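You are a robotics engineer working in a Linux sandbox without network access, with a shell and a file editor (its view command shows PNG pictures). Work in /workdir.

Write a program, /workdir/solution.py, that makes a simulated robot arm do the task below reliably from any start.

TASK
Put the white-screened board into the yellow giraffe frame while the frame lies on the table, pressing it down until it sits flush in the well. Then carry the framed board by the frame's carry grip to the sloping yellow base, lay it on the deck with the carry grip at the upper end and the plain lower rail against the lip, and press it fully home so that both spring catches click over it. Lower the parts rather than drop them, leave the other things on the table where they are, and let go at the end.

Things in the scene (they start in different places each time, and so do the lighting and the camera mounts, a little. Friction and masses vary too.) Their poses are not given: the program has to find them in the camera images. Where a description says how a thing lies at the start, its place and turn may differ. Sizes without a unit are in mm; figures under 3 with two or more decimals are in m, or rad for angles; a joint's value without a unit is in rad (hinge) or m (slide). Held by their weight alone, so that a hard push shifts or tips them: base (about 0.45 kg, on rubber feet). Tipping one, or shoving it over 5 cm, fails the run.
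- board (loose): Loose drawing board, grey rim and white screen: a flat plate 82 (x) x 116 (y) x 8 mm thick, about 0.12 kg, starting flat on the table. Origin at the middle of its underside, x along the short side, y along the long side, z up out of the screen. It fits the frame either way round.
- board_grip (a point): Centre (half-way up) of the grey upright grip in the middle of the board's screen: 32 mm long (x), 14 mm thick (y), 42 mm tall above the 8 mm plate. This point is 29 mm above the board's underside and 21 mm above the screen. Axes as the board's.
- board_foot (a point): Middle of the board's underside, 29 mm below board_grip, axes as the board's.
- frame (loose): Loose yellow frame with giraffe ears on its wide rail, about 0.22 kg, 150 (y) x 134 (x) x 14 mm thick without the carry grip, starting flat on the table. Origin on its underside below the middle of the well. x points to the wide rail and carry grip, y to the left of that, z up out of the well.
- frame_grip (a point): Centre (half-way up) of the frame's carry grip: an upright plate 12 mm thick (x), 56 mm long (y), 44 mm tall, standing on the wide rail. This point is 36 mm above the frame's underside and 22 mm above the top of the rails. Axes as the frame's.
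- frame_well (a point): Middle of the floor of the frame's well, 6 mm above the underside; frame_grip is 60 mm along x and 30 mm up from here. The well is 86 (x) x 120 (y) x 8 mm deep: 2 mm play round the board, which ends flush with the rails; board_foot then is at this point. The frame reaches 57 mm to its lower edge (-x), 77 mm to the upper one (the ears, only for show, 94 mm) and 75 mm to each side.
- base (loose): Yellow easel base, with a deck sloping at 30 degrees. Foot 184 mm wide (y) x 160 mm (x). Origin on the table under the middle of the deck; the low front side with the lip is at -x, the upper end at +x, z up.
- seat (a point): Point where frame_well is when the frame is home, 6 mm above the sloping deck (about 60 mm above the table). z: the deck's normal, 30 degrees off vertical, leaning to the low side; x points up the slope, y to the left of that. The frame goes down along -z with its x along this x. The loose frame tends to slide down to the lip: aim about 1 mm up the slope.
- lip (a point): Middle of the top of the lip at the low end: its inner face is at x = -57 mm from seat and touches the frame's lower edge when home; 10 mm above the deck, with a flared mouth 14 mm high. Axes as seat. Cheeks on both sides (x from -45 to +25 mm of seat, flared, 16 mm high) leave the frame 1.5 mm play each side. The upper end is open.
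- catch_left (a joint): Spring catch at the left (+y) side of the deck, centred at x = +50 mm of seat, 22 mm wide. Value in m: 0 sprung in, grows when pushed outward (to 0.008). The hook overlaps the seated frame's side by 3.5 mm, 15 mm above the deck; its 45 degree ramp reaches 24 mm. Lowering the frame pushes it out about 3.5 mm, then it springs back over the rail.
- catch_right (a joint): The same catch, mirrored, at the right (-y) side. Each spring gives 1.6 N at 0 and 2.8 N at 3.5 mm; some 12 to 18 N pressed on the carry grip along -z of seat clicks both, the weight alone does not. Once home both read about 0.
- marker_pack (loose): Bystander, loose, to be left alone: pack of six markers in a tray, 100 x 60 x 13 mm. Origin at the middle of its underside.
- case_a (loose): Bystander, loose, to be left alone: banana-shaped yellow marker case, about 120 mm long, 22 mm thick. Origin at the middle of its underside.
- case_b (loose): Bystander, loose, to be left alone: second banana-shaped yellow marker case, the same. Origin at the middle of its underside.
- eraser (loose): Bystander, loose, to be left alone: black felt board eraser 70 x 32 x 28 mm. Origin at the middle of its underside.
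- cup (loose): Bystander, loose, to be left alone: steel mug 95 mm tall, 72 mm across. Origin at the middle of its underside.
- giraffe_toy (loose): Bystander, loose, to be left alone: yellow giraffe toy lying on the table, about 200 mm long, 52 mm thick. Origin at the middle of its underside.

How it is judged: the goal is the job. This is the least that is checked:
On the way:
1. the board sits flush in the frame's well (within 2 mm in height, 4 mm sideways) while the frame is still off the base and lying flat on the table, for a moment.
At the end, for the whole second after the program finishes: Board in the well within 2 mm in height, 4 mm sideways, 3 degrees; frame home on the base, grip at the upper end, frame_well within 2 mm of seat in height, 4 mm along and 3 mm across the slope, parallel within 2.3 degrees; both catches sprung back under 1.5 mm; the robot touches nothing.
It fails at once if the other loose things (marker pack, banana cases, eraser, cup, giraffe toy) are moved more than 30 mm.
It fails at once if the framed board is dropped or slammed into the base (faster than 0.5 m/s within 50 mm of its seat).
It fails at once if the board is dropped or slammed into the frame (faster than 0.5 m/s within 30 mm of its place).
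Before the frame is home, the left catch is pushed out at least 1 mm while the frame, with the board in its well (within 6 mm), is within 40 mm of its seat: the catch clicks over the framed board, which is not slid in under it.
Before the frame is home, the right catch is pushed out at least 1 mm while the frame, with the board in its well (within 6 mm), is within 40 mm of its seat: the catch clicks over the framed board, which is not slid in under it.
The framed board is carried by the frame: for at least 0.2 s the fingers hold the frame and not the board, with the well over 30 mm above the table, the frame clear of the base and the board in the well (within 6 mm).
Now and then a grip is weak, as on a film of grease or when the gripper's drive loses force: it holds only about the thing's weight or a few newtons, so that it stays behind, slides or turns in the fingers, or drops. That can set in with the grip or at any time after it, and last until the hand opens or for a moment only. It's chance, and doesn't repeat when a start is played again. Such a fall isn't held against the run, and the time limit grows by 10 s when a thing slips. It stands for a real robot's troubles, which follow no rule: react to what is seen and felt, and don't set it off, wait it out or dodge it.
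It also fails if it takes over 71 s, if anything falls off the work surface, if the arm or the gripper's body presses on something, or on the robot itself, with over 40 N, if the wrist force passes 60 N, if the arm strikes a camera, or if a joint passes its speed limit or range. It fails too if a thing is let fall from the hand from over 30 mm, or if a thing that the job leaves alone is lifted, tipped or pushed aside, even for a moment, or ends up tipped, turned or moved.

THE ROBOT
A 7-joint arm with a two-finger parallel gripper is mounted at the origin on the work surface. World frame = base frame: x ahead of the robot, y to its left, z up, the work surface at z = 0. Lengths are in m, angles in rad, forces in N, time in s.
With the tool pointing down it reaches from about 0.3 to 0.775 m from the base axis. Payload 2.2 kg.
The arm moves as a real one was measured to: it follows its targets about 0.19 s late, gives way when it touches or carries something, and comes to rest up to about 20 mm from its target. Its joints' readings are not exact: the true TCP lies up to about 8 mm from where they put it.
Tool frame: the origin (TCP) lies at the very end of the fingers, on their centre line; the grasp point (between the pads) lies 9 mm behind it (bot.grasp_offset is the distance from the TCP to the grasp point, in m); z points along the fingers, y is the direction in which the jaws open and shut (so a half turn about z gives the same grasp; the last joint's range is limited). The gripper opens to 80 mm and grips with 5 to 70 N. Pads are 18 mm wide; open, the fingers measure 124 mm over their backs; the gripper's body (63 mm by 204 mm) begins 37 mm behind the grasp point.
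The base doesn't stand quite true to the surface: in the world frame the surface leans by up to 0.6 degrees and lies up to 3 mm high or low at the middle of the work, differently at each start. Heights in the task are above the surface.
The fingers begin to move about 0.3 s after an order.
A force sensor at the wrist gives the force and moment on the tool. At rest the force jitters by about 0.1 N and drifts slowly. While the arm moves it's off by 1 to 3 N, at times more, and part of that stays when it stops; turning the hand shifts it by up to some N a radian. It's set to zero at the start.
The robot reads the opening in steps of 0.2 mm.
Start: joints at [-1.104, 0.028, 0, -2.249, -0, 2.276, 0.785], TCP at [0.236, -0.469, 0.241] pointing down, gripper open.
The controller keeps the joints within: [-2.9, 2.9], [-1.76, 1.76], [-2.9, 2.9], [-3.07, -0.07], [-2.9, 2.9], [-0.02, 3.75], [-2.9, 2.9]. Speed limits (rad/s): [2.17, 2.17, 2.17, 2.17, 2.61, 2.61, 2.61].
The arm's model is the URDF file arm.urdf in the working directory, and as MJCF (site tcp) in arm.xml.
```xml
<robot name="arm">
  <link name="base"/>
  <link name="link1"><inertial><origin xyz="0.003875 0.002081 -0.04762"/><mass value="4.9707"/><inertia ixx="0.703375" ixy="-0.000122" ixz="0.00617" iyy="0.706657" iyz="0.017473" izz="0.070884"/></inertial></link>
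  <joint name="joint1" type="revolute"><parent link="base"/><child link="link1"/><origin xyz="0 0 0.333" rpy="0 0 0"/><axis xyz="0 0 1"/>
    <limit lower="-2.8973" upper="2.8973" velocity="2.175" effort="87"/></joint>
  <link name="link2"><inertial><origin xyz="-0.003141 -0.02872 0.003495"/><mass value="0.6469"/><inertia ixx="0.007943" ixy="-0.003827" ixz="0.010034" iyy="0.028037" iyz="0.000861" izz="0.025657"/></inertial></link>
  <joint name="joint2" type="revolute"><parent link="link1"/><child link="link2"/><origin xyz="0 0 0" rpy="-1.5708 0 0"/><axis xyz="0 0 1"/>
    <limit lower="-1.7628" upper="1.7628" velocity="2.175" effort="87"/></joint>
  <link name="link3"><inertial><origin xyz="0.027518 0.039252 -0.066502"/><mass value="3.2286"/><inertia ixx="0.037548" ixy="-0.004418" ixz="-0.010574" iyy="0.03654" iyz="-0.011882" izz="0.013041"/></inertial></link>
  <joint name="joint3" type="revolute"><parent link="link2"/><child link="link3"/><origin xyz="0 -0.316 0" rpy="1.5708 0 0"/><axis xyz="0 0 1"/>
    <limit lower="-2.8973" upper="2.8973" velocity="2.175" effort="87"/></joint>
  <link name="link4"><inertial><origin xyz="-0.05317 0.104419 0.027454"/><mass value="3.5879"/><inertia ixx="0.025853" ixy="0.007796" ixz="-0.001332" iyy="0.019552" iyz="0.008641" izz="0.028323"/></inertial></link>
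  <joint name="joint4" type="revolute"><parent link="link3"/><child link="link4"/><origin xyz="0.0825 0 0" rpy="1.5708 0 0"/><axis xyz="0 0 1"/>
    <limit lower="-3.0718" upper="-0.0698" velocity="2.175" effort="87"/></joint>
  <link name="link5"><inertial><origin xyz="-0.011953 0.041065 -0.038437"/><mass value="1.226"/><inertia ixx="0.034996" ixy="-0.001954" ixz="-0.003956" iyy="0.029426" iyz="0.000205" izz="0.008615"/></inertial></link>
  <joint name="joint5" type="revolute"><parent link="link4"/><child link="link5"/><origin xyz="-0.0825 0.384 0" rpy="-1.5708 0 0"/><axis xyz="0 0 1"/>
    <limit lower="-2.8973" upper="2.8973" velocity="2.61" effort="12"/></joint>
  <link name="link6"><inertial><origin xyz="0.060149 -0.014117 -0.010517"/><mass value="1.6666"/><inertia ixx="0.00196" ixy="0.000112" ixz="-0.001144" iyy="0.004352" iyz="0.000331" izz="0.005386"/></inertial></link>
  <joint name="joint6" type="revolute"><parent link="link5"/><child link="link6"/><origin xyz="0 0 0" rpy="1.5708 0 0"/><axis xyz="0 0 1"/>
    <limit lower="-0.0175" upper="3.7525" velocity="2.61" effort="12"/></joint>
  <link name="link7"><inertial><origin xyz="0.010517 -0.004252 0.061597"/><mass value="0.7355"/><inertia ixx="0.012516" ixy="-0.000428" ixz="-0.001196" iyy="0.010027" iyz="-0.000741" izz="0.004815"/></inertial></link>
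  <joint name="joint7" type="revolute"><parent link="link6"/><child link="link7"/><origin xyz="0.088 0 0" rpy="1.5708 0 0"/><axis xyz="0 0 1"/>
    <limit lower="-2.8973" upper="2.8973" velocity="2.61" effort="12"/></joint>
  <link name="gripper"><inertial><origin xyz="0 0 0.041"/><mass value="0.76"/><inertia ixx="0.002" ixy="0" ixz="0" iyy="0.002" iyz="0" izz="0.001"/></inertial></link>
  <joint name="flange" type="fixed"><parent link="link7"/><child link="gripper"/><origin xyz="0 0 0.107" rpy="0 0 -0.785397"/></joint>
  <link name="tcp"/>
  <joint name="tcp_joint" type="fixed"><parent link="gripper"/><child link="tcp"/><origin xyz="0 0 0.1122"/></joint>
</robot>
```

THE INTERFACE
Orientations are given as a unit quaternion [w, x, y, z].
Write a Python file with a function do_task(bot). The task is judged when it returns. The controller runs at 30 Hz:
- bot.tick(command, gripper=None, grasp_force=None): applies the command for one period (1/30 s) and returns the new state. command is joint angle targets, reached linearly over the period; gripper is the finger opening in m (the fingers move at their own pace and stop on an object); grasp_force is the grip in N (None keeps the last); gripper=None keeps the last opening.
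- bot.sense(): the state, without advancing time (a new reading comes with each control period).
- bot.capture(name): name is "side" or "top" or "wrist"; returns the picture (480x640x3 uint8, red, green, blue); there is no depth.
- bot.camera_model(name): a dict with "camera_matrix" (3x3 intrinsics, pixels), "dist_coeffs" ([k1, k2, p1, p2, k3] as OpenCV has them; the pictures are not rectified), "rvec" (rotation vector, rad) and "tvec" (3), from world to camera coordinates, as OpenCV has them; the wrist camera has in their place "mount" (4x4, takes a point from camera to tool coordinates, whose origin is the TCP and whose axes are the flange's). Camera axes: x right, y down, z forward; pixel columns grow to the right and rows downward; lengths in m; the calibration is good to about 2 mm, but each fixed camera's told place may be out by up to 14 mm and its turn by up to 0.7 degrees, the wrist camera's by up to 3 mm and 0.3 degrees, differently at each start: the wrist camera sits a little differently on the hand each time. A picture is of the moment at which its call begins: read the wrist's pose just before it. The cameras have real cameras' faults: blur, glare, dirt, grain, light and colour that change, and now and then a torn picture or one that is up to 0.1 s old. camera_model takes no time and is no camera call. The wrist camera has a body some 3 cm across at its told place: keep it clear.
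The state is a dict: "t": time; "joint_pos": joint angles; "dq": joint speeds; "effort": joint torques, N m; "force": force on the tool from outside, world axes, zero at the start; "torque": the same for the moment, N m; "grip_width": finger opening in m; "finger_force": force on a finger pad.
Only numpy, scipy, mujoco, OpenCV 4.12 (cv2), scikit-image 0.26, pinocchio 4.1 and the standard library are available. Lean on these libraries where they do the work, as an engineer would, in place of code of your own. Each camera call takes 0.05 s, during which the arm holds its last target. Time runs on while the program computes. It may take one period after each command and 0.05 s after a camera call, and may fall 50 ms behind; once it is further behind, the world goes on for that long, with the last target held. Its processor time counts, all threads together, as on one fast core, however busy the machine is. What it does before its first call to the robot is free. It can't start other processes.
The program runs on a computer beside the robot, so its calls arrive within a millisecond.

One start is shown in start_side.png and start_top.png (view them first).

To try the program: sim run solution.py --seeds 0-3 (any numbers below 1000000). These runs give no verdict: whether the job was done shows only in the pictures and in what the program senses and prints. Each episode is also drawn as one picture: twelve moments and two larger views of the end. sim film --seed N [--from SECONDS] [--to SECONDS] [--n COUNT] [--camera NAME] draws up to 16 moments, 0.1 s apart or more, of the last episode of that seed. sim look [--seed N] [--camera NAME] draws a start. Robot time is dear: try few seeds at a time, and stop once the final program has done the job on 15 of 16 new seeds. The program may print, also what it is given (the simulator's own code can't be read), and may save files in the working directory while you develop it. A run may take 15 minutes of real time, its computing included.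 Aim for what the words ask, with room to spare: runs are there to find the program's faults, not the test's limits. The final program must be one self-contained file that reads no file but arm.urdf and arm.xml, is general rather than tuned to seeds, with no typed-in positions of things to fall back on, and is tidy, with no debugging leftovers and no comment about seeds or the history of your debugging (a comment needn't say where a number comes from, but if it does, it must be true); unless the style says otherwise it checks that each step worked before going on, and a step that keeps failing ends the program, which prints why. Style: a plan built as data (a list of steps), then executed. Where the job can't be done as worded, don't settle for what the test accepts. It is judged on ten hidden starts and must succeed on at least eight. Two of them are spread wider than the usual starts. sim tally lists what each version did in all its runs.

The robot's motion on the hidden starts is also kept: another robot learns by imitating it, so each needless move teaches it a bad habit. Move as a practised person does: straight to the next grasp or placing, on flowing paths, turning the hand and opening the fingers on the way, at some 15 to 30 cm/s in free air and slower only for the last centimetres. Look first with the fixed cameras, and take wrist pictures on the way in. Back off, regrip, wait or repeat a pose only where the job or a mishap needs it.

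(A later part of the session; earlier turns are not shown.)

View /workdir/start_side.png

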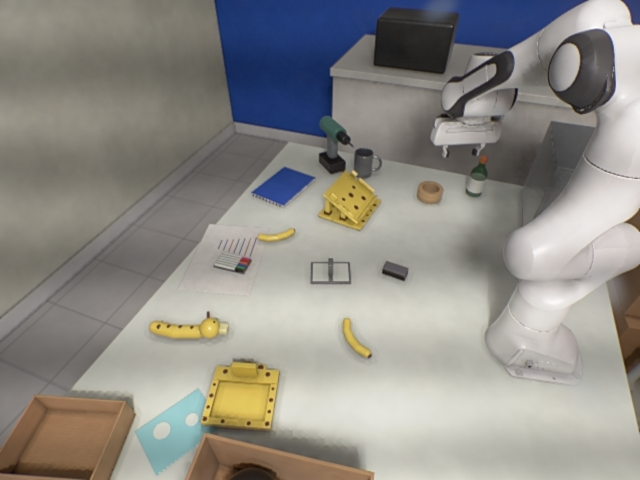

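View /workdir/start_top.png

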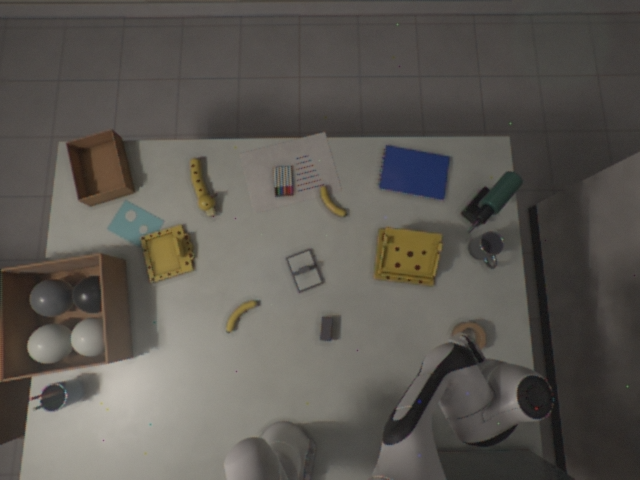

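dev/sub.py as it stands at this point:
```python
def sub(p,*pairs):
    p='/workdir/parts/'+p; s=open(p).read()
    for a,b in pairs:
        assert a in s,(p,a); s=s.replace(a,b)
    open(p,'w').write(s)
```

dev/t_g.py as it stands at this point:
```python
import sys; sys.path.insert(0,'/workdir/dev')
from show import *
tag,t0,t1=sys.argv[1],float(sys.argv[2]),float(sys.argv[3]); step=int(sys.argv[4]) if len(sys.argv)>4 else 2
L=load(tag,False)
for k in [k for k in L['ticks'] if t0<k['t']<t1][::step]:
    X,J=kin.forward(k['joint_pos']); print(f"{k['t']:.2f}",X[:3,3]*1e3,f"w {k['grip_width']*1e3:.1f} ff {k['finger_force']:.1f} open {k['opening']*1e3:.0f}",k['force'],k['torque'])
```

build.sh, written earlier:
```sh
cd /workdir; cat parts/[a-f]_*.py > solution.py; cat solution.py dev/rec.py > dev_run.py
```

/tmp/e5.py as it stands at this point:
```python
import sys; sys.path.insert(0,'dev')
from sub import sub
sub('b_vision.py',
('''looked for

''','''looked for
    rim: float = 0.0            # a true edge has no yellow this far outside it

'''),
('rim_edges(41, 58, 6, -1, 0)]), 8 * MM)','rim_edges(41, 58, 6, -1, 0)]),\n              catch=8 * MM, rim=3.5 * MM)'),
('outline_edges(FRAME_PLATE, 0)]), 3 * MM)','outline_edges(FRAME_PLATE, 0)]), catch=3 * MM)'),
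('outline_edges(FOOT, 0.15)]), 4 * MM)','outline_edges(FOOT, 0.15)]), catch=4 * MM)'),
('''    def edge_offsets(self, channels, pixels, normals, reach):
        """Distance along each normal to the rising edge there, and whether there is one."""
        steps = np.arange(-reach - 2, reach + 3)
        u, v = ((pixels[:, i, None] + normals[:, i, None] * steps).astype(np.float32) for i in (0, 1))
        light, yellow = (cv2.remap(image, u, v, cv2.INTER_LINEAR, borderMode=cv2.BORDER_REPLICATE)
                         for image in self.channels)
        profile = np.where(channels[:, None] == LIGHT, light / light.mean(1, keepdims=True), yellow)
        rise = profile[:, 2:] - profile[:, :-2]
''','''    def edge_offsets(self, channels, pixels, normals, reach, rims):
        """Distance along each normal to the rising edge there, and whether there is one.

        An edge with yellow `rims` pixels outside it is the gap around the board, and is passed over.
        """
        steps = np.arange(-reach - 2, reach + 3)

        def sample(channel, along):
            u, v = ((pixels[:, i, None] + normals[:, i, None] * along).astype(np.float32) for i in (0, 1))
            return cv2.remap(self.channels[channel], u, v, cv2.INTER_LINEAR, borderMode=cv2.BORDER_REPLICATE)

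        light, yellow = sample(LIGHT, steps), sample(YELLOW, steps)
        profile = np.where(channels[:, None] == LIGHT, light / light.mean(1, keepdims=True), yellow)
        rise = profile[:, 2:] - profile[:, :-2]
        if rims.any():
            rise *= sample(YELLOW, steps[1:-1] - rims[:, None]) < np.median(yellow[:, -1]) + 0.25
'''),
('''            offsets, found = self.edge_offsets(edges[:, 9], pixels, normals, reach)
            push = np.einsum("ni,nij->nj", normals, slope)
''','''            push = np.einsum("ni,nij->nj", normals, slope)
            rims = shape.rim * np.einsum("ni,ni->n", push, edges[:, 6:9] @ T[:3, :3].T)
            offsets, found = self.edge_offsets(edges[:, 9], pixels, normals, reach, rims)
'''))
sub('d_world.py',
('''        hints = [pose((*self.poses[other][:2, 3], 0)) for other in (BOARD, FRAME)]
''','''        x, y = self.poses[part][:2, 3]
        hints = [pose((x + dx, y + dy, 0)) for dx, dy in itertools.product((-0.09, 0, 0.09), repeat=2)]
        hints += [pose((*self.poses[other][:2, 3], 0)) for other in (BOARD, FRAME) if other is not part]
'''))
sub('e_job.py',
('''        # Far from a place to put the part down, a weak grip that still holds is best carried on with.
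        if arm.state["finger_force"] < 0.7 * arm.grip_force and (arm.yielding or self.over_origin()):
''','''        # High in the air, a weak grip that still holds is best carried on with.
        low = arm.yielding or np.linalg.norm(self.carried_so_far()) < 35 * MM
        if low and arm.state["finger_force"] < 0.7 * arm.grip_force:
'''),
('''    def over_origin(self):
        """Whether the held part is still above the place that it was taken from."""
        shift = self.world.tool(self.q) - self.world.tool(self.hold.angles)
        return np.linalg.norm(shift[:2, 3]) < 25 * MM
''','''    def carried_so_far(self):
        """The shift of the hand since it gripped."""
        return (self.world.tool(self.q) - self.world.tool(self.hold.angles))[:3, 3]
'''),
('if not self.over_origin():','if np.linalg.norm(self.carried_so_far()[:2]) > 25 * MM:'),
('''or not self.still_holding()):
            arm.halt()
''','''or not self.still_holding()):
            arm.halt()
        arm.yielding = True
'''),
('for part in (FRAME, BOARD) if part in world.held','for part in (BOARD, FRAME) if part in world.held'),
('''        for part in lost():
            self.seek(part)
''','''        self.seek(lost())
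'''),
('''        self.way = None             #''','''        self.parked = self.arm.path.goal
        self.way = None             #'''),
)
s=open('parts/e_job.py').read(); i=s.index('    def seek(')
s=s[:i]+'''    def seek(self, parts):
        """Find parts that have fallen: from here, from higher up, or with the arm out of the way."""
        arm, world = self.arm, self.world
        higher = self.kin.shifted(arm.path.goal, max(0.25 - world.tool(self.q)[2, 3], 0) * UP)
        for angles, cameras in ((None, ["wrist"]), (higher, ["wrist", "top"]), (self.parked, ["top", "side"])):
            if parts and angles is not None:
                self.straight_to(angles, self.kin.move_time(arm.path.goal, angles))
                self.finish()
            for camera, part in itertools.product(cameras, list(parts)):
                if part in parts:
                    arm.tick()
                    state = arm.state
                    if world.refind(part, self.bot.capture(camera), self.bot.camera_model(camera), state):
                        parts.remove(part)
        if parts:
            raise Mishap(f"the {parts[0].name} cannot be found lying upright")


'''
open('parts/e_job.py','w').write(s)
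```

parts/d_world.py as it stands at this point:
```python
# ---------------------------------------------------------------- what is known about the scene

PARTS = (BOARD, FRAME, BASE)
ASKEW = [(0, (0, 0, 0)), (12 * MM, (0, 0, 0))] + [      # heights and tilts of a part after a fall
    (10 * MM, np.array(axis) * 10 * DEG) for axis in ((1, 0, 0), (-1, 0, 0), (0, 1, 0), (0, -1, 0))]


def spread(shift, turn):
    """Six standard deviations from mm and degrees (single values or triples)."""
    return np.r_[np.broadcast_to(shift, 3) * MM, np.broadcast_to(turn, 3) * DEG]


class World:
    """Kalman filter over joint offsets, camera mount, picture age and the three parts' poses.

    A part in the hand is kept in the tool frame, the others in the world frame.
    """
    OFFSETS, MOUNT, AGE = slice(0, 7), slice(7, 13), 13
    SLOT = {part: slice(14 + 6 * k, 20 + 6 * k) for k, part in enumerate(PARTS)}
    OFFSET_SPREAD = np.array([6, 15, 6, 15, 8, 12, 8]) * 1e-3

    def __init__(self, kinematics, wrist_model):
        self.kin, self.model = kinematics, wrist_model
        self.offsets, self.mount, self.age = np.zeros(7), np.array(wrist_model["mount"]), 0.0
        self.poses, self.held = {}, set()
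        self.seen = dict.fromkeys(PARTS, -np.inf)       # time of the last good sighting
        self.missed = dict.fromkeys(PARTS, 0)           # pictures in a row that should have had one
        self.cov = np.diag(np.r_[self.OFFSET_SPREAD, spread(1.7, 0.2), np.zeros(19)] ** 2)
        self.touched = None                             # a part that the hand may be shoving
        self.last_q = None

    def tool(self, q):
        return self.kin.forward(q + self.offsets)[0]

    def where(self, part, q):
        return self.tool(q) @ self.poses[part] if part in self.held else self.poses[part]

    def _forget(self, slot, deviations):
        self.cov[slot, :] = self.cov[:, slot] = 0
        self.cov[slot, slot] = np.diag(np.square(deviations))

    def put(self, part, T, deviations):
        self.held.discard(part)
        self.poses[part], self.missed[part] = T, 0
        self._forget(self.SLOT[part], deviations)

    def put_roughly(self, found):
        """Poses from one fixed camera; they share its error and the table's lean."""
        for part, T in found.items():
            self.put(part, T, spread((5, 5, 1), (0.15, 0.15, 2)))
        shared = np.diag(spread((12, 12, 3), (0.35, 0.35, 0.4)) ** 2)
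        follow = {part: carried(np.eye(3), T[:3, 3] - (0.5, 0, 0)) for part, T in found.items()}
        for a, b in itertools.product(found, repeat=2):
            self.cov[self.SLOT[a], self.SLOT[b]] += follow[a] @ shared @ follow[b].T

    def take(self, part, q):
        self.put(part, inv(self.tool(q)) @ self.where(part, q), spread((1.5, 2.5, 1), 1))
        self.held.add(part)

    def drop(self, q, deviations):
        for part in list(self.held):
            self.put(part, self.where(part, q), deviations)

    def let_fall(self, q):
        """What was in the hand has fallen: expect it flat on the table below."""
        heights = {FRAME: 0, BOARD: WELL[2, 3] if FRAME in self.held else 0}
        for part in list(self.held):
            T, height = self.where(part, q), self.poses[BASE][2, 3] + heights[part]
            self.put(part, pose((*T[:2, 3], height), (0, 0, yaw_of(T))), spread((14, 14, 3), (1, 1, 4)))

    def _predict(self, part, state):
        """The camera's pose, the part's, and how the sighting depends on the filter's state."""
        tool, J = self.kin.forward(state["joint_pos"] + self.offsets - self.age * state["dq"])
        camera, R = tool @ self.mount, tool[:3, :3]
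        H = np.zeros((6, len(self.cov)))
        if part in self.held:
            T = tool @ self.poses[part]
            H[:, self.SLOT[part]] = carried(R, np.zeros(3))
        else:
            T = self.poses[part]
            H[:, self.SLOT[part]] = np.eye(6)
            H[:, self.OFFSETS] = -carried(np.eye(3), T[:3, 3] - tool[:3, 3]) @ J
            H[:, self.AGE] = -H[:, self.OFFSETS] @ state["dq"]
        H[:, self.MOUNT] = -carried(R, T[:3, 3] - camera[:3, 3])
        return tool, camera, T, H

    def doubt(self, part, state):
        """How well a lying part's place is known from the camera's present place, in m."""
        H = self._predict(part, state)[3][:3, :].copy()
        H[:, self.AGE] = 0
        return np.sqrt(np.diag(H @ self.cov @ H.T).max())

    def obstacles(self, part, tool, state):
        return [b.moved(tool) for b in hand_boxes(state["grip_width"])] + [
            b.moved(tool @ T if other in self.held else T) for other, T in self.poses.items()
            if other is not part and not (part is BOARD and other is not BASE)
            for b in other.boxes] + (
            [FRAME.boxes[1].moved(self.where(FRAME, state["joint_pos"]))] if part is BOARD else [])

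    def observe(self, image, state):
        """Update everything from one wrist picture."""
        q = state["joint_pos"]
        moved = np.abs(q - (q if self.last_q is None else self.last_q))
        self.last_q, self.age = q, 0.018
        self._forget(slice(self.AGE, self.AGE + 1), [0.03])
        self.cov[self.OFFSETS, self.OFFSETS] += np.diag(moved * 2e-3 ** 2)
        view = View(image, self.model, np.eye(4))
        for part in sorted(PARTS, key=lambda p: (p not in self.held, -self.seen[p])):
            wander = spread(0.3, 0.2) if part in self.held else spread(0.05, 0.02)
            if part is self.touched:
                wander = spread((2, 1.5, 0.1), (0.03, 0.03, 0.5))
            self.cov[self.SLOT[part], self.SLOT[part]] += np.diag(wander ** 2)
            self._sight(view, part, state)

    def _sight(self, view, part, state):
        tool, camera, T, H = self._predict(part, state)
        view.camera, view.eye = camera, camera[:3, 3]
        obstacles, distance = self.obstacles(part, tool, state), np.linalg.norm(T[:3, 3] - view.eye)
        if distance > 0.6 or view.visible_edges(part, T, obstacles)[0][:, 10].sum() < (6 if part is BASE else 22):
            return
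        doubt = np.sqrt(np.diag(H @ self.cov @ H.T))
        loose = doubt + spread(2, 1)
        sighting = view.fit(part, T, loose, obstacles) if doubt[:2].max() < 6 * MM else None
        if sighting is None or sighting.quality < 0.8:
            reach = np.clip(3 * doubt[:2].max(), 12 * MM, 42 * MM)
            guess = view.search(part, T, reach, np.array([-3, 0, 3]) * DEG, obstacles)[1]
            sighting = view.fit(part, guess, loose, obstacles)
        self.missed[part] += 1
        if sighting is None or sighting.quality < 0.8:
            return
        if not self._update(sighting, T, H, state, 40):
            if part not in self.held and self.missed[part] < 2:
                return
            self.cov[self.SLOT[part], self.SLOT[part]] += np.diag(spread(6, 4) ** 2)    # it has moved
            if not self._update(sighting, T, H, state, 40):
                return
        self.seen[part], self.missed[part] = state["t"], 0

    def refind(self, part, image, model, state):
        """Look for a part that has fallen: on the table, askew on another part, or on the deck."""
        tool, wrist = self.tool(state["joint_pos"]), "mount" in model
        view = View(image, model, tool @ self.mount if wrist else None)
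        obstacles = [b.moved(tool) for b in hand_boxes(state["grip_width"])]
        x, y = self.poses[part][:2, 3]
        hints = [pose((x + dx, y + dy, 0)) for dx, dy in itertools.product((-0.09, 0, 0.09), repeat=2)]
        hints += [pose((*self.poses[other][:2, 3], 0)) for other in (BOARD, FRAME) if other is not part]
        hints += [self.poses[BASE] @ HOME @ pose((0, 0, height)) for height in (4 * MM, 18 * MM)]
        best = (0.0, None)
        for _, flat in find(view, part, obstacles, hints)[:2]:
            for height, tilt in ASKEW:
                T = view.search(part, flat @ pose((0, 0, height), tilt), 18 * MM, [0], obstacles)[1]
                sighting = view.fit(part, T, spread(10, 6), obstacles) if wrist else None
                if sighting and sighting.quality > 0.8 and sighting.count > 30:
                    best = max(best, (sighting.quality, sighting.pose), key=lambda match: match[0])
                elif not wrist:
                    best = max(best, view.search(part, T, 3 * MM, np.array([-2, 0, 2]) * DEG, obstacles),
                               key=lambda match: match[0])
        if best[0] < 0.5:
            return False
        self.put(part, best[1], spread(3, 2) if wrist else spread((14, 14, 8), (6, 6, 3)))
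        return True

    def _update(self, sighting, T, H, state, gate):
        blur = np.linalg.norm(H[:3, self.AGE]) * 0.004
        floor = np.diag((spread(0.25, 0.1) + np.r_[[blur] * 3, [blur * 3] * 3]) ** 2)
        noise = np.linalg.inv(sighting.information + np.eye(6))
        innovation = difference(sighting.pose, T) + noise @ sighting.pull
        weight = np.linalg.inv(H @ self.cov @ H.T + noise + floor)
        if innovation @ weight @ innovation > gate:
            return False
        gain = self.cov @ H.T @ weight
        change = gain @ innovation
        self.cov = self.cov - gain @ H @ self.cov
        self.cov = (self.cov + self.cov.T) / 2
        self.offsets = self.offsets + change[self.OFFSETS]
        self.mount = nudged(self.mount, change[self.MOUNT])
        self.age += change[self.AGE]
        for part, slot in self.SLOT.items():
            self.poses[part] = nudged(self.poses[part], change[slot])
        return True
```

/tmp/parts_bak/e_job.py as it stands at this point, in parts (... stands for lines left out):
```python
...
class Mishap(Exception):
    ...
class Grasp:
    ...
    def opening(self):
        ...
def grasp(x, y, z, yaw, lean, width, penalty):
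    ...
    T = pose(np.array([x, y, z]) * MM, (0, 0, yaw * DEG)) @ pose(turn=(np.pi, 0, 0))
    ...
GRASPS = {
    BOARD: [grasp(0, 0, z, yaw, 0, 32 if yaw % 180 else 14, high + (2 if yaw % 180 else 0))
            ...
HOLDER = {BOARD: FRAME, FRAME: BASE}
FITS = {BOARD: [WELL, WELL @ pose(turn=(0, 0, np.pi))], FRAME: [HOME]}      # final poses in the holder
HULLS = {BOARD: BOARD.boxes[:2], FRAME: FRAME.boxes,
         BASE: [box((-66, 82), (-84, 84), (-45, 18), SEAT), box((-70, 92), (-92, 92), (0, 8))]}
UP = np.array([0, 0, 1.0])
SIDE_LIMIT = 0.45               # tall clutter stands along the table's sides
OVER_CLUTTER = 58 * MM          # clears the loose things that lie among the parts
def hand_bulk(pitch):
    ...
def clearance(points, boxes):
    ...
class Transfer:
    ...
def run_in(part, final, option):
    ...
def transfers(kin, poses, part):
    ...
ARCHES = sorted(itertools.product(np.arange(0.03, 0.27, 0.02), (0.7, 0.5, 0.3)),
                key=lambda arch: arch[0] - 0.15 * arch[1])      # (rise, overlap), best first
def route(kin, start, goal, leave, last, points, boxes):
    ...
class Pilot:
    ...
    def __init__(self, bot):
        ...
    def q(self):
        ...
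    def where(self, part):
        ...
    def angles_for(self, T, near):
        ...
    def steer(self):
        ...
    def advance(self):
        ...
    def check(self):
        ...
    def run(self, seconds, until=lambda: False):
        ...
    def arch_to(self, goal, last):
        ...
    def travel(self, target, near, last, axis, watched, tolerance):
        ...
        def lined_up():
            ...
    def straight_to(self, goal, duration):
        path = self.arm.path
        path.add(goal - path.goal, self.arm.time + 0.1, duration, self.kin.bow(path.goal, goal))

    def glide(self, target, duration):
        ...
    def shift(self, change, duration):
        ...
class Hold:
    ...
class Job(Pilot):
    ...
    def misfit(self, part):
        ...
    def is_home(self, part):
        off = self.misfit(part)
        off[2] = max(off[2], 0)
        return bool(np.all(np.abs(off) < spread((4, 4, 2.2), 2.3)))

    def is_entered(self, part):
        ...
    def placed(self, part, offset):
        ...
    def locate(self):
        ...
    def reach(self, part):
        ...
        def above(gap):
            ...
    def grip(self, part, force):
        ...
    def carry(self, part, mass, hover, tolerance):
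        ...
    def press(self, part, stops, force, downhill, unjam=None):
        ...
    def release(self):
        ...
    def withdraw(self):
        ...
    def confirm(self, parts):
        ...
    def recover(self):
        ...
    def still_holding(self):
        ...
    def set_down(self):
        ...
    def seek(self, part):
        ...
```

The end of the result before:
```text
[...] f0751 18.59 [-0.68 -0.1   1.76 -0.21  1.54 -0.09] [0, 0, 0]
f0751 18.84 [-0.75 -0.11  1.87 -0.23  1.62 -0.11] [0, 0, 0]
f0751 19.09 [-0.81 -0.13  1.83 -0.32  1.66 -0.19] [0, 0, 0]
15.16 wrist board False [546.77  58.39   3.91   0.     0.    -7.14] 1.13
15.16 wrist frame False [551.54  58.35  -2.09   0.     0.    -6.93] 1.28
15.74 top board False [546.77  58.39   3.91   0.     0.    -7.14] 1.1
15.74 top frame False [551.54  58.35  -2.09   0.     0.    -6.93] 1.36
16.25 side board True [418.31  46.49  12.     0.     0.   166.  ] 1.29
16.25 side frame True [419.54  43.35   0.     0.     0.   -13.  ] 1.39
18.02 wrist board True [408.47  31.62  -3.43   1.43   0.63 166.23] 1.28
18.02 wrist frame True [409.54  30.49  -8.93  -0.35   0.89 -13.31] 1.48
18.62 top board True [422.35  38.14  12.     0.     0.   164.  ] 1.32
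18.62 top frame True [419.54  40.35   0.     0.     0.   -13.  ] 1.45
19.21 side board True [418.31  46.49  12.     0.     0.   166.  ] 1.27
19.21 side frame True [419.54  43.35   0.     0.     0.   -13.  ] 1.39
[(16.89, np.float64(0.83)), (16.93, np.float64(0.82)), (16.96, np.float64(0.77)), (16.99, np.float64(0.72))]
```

```bash
cd /workdir && cat > /tmp/e6.py <<'E'
import sys; sys.path.insert(0,'dev')
from sub import sub
sub('d_world.py',
('''        x, y = self.poses[part][:2, 3]
        hints = [pose((x + dx, y + dy, 0)) for dx, dy in itertools.product((-0.09, 0, 0.09), repeat=2)]
''','''        (x, y), steps = self.poses[part][:2, 3], (-0.09, 0, 0.09) if part is FRAME else (0,)
        hints = [pose((x + dx, y + dy, 0)) for dx, dy in itertools.product(steps, repeat=2)]
'''))
sub('e_job.py',
('path.add(goal - path.goal, self.arm.time + 0.1, duration, self.kin.bow(path.goal, goal))','path.add(goal - path.goal, self.arm.sense()["t"] + 0.1, duration, self.kin.bow(path.goal, goal))'),
('''        return bool(np.all(np.abs(off) < spread((4, 4, 2.2), 2.3)))''','''        # The board either drops into the well or perches on a rail, 4 mm and 4 degrees out.
        limits = spread((4, 4, 2.8), 2.8) if part is BOARD else spread((4, 3, 2), 2.3)
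        return bool(np.all(np.abs(off) < limits))'''))
E
python /tmp/e6.py; sh dev/build.sh
echo '{"5defc":{"part":"frame","after":1.4,"kind":"open"},"62705":{"part":"frame","after":2.2,"kind":"open"},"0637d":{"part":"board","after":1.9,"kind":"open"},"e7f58":{"part":"frame","after":4.0,"kind":"weak"}}' > FAULT
sim run dev_run.py --seeds 3,4,5,8
```

```text
seed 3: ran (19.05 s, 0.63 s of it while the program computed)
  peaks (forces smoothed over 0.04 s; joint_speed as a share of its limit): {'wrist_N': 25.21, 'joint_speed': 0.78}
  printed:
    0.0 locate; 0.0 reach; 3.7 grip; 4.3 carry; 6.0 press; [fault 6.3] 6.8 s, 'press the board flush': the board came out of the fingers
    8.2 reach; 10.0 confirm; 10.03 board [-1.02 -0.58 -0.39 -0.25  0.41 -0.03] 0
    10.0 grip; 10.6 carry; 14.8 press; 16.5 release; 16.9 withdraw; 17.7 confirm; 17.69 frame [ 0.07 -0.46 -0.4   0.58  0.23 -0.09] 0
    17.69 board [-1.98 -1.91  0.07 -0.39  0.03  0.02] 0
    Done after 17.7 s
    log 0637d
seed 4: ran (24.23 s, 0.58 s of it while the program computed)
  peaks (forces smoothed over 0.04 s; joint_speed as a share of its limit): {'wrist_N': 23.77, 'joint_speed': 0.75}
  printed:
    0.0 locate; 0.0 reach; 5.4 grip; 6.0 carry; 8.1 press; 9.6 release; 10.0 reach; 12.1 confirm; 12.08 board [-0.25 -0.3  -0.05 -0.07  0.08 -0.04] 0
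    12.1 grip; 12.7 carry; 16.5 press; [fault 16.8] 17.3 s, 'press the frame home': the grip on the frame went weak
    18.1 reach; 19.4 confirm; 19.43 board [-1.51  2.06  0.54 -0.04 -0.38 -0.05] 0
    19.4 grip; 20.0 carry; 20.0 press; 21.7 release; 22.1 withdraw; 22.9 confirm; 22.93 frame [-0.15  0.97 -0.16 -0.4   0.06  0.12] 0
    22.93 board [-1.63  1.93  0.55  0.09 -0.38 -0.02] 0
    Done after 22.9 s
    log e7f58
seed 5: ran (31.92 s, 7.74 s of it while the program computed)
  peaks (forces smoothed over 0.04 s; joint_speed as a share of its limit): {'wrist_N': 8.28, 'joint_speed': 0.59}
  printed:
    0.0 locate; 0.0 reach; 3.2 grip; 3.8 carry; 4.0 s, 'carry the board to the frame': the grip on the board went weak
    5.1 reach; 5.2 grip; 5.8 carry; 9.6 press; 11.0 release; 11.4 reach; 12.9 confirm; 12.91 board [ 0.13 -0.44 -0.26 -0.08  0.16  0.03] 0
    12.9 grip; 13.5 carry; [fault 15.0] 15.4 s, 'carry the frame to the base': the frame came out of the fingers
    Stopping: the frame cannot be found lying upright
    log 5defc
seed 8: ran (25.46 s, 2.17 s of it while the program computed)
  peaks (forces smoothed over 0.04 s; joint_speed as a share of its limit): {'wrist_N': 23.55, 'joint_speed': 0.75}
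  printed:
    0.0 locate; 0.0 reach; 4.8 grip; 5.4 carry; 8.5 press; 10.0 release; 10.4 reach; 11.8 confirm; 11.78 board [-0.1  -0.46 -0.36 -0.13 -0.46 -0.18] 0
    11.8 grip; 12.4 carry; [fault 14.7] 14.8 press; 15.1 s, 'press the frame home': the frame came out of the fingers
    17.2 reach; 20.3 confirm; 20.29 board [ 1.8  -2.21  0.23  0.08  0.39  0.03] 0
    20.3 grip; 20.9 carry; 20.9 press; 22.8 release; 23.2 withdraw; 24.2 confirm; 24.16 frame [-0.01 -0.23 -0.26  0.44  0.18 -0.09] 0
    24.16 board [ 1.93 -2.1   0.1   0.12  0.22  0.03] 0
    Done after 24.2 s
    log 62705
seed 3 drawn, picture: /workdir/pics/film_38_3.png
seed 4 drawn, picture: /workdir/pics/film_38_4.png
seed 5 drawn, picture: /workdir/pics/film_38_5.png
seed 8 drawn, picture: /workdir/pics/film_38_8.png
4 run
```

View /workdir/pics/film_38_5.png

View /workdir/pics/film_38_8.png

```bash
cd /workdir && python dev/t_g.py 5defc 3.6 6.4 3; sim tally | tail -3
```

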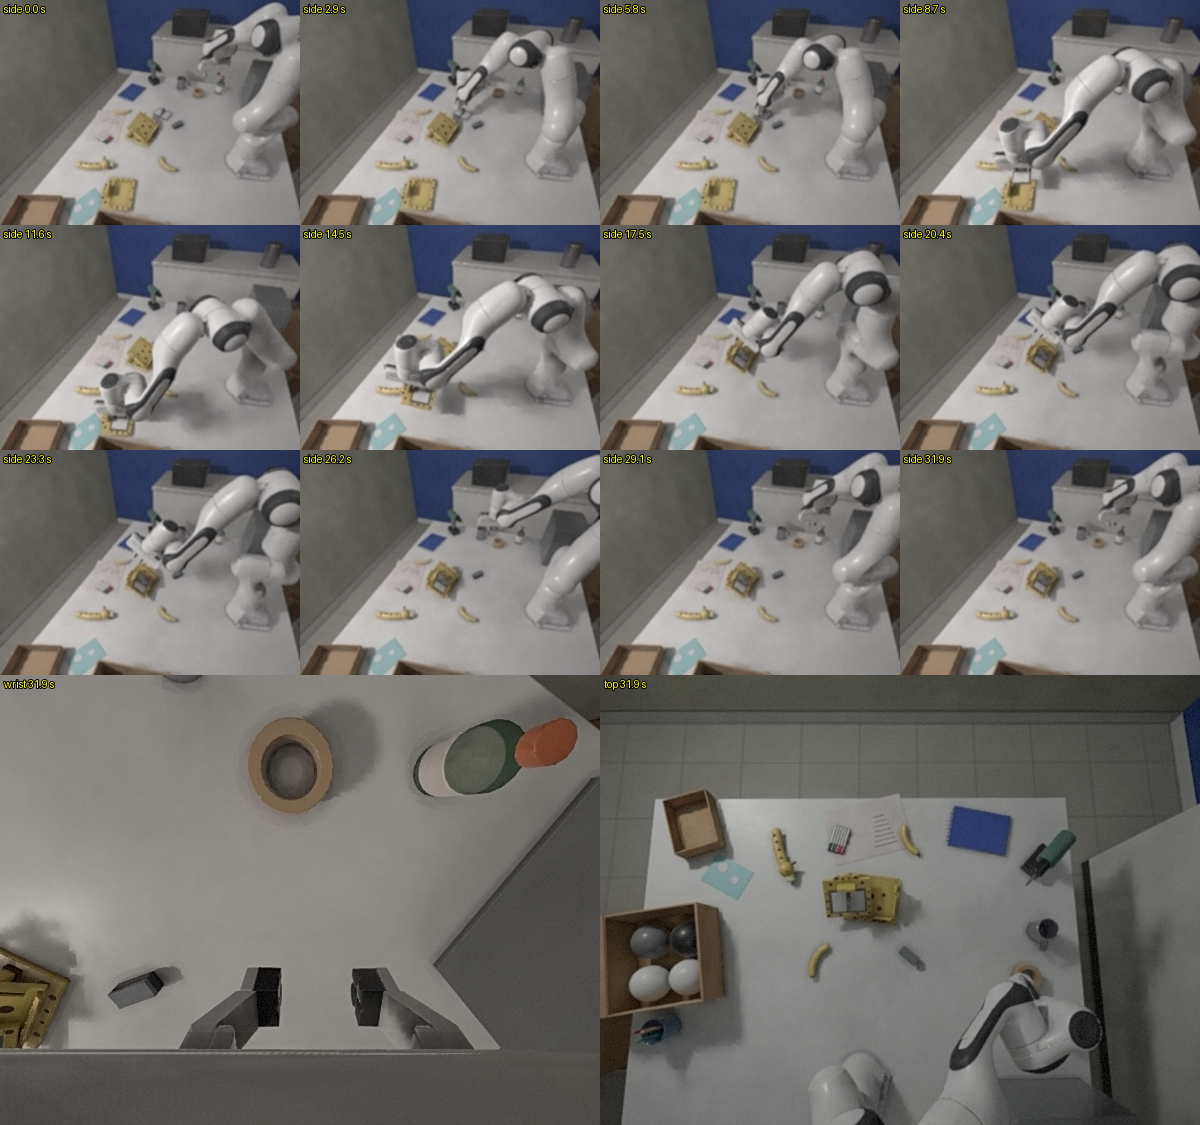

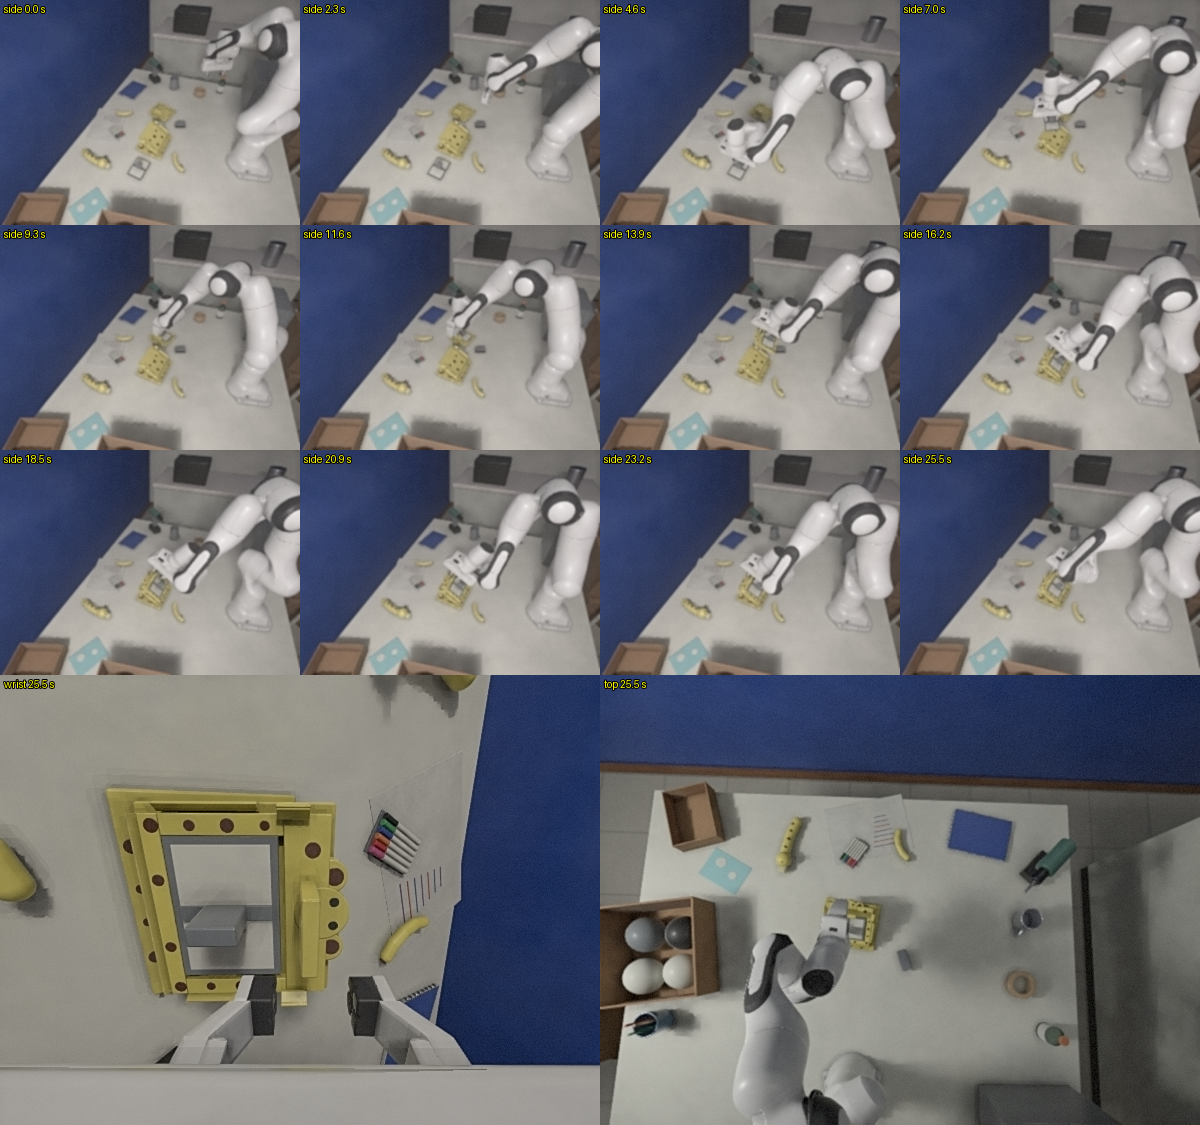

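```text
3.63 [ 509.79 -247.34   19.88] w 47.3 ff 0.0 open 0 [-0.46 -0.18 -0.4 ] [0.05 0.06 0.  ]
3.73 [ 509.75 -247.38   19.84] w 37.9 ff 0.0 open 0 [-0.2  -0.22 -0.37] [0.05 0.05 0.02]
3.83 [ 509.8  -247.33   19.9 ] w 31.6 ff 49.8 open 0 [-0.06 -1.15  0.61] [ 0.03  0.02 -0.03]
3.98 [ 509.93 -247.28   20.11] w 31.8 ff 22.3 open 0 [-0.09  0.03 -0.03] [0.19 0.1  0.02]
4.08 [ 510.35 -247.28   23.11] w 32.0 ff 13.1 open 0 [ 0.86 -0.31 -0.64] [0.05 0.02 0.02]
4.23 [ 510.41 -247.29   24.03] w 32.0 ff 13.0 open 0 [ 0.27 -0.4  -0.6 ] [0.03 0.01 0.01]
4.33 [ 509.64 -246.97   21.45] w 32.0 ff 13.0 open 0 [ 0.18 -0.06 -0.5 ] [0.07 0.04 0.  ]
4.48 [ 509.9  -247.09   20.23] w 32.0 ff 13.0 open 0 [ 0.16  0.17 -0.43] [0.12 0.01 0.01]
4.58 [ 509.94 -247.09   20.24] w 32.0 ff 13.0 open 52 [ 0.15 -0.3  -0.13] [0.09 0.01 0.01]
4.68 [ 509.93 -247.13   20.25] w 32.0 ff 13.0 open 52 [ 0.07 -0.13 -0.23] [ 0.1   0.01 -0.  ]
4.78 [ 509.94 -247.1    20.24] w 32.0 ff 13.0 open 52 [ 0.12 -0.37 -0.05] [ 0.08  0.03 -0.  ]
4.93 [ 509.94 -247.1    20.25] w 39.6 ff 0.0 open 52 [-0.08 -0.33  0.23] [0.05 0.04 0.  ]
5.03 [ 509.94 -247.09   20.25] w 49.0 ff 0.0 open 52 [ 0.05 -0.1   0.38] [0.06 0.02 0.01]
5.24 [ 509.9  -247.13   20.24] w 52.0 ff 0.0 open 52 [ 0.06 -0.22  0.43] [0.07 0.02 0.  ]
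5.39 [ 509.73 -247.4    20.16] w 52.0 ff 0.0 open 0 [ 0.49  0.16 -0.34] [ 0.05  0.01 -0.01]
5.49 [ 509.37 -247.81   19.94] w 52.0 ff 0.0 open 0 [ 0.09 -0.53 -0.32] [0.01 0.03 0.  ]
5.64 [ 509.24 -247.88   19.81] w 45.9 ff 0.0 open 0 [-0.06 -0.58 -0.23] [0.   0.03 0.01]
5.74 [ 509.24 -247.91   19.83] w 36.2 ff 0.0 open 0 [ 0.25 -0.44 -0.07] [ 0.    0.02 -0.  ]
5.84 [ 509.19 -247.95   19.83] w 31.6 ff 50.0 open 0 [ 0.17 -0.75 -0.53] [-0.01  0.02  0.01]
5.99 [ 509.14 -247.97   19.92] w 31.6 ff 50.0 open 0 [ 0.03 -0.63 -1.44] [ 0.    0.02 -0.02]
6.09 [ 509.37 -248.08   23.23] w 31.6 ff 50.0 open 0 [-0.01 -0.15 -2.52] [ 0.02  0.04 -0.  ]
6.24 [ 510.14 -248.5    42.33] w 31.6 ff 50.0 open 0 [-0.69  0.2  -2.77] [ 0.01 -0.   -0.  ]
6.34 [ 509.91 -248.04   61.54] w 31.6 ff 50.0 open 0 [ 0.3  -1.11 -2.15] [ 0.01  0.02 -0.01]
version 10, dev_run.py: 4 runs, on seeds 1-2,5,8; peak wrist force 25 N, highest fall 27 mm, largest shift of a thing to be left alone 18 mm
version 11, dev_run.py: 4 runs, on seeds 3-5,8; peak wrist force 25 N, highest fall 10 mm, largest shift of a thing to be left alone 0 mm
The program as it stands hasn't run.
```

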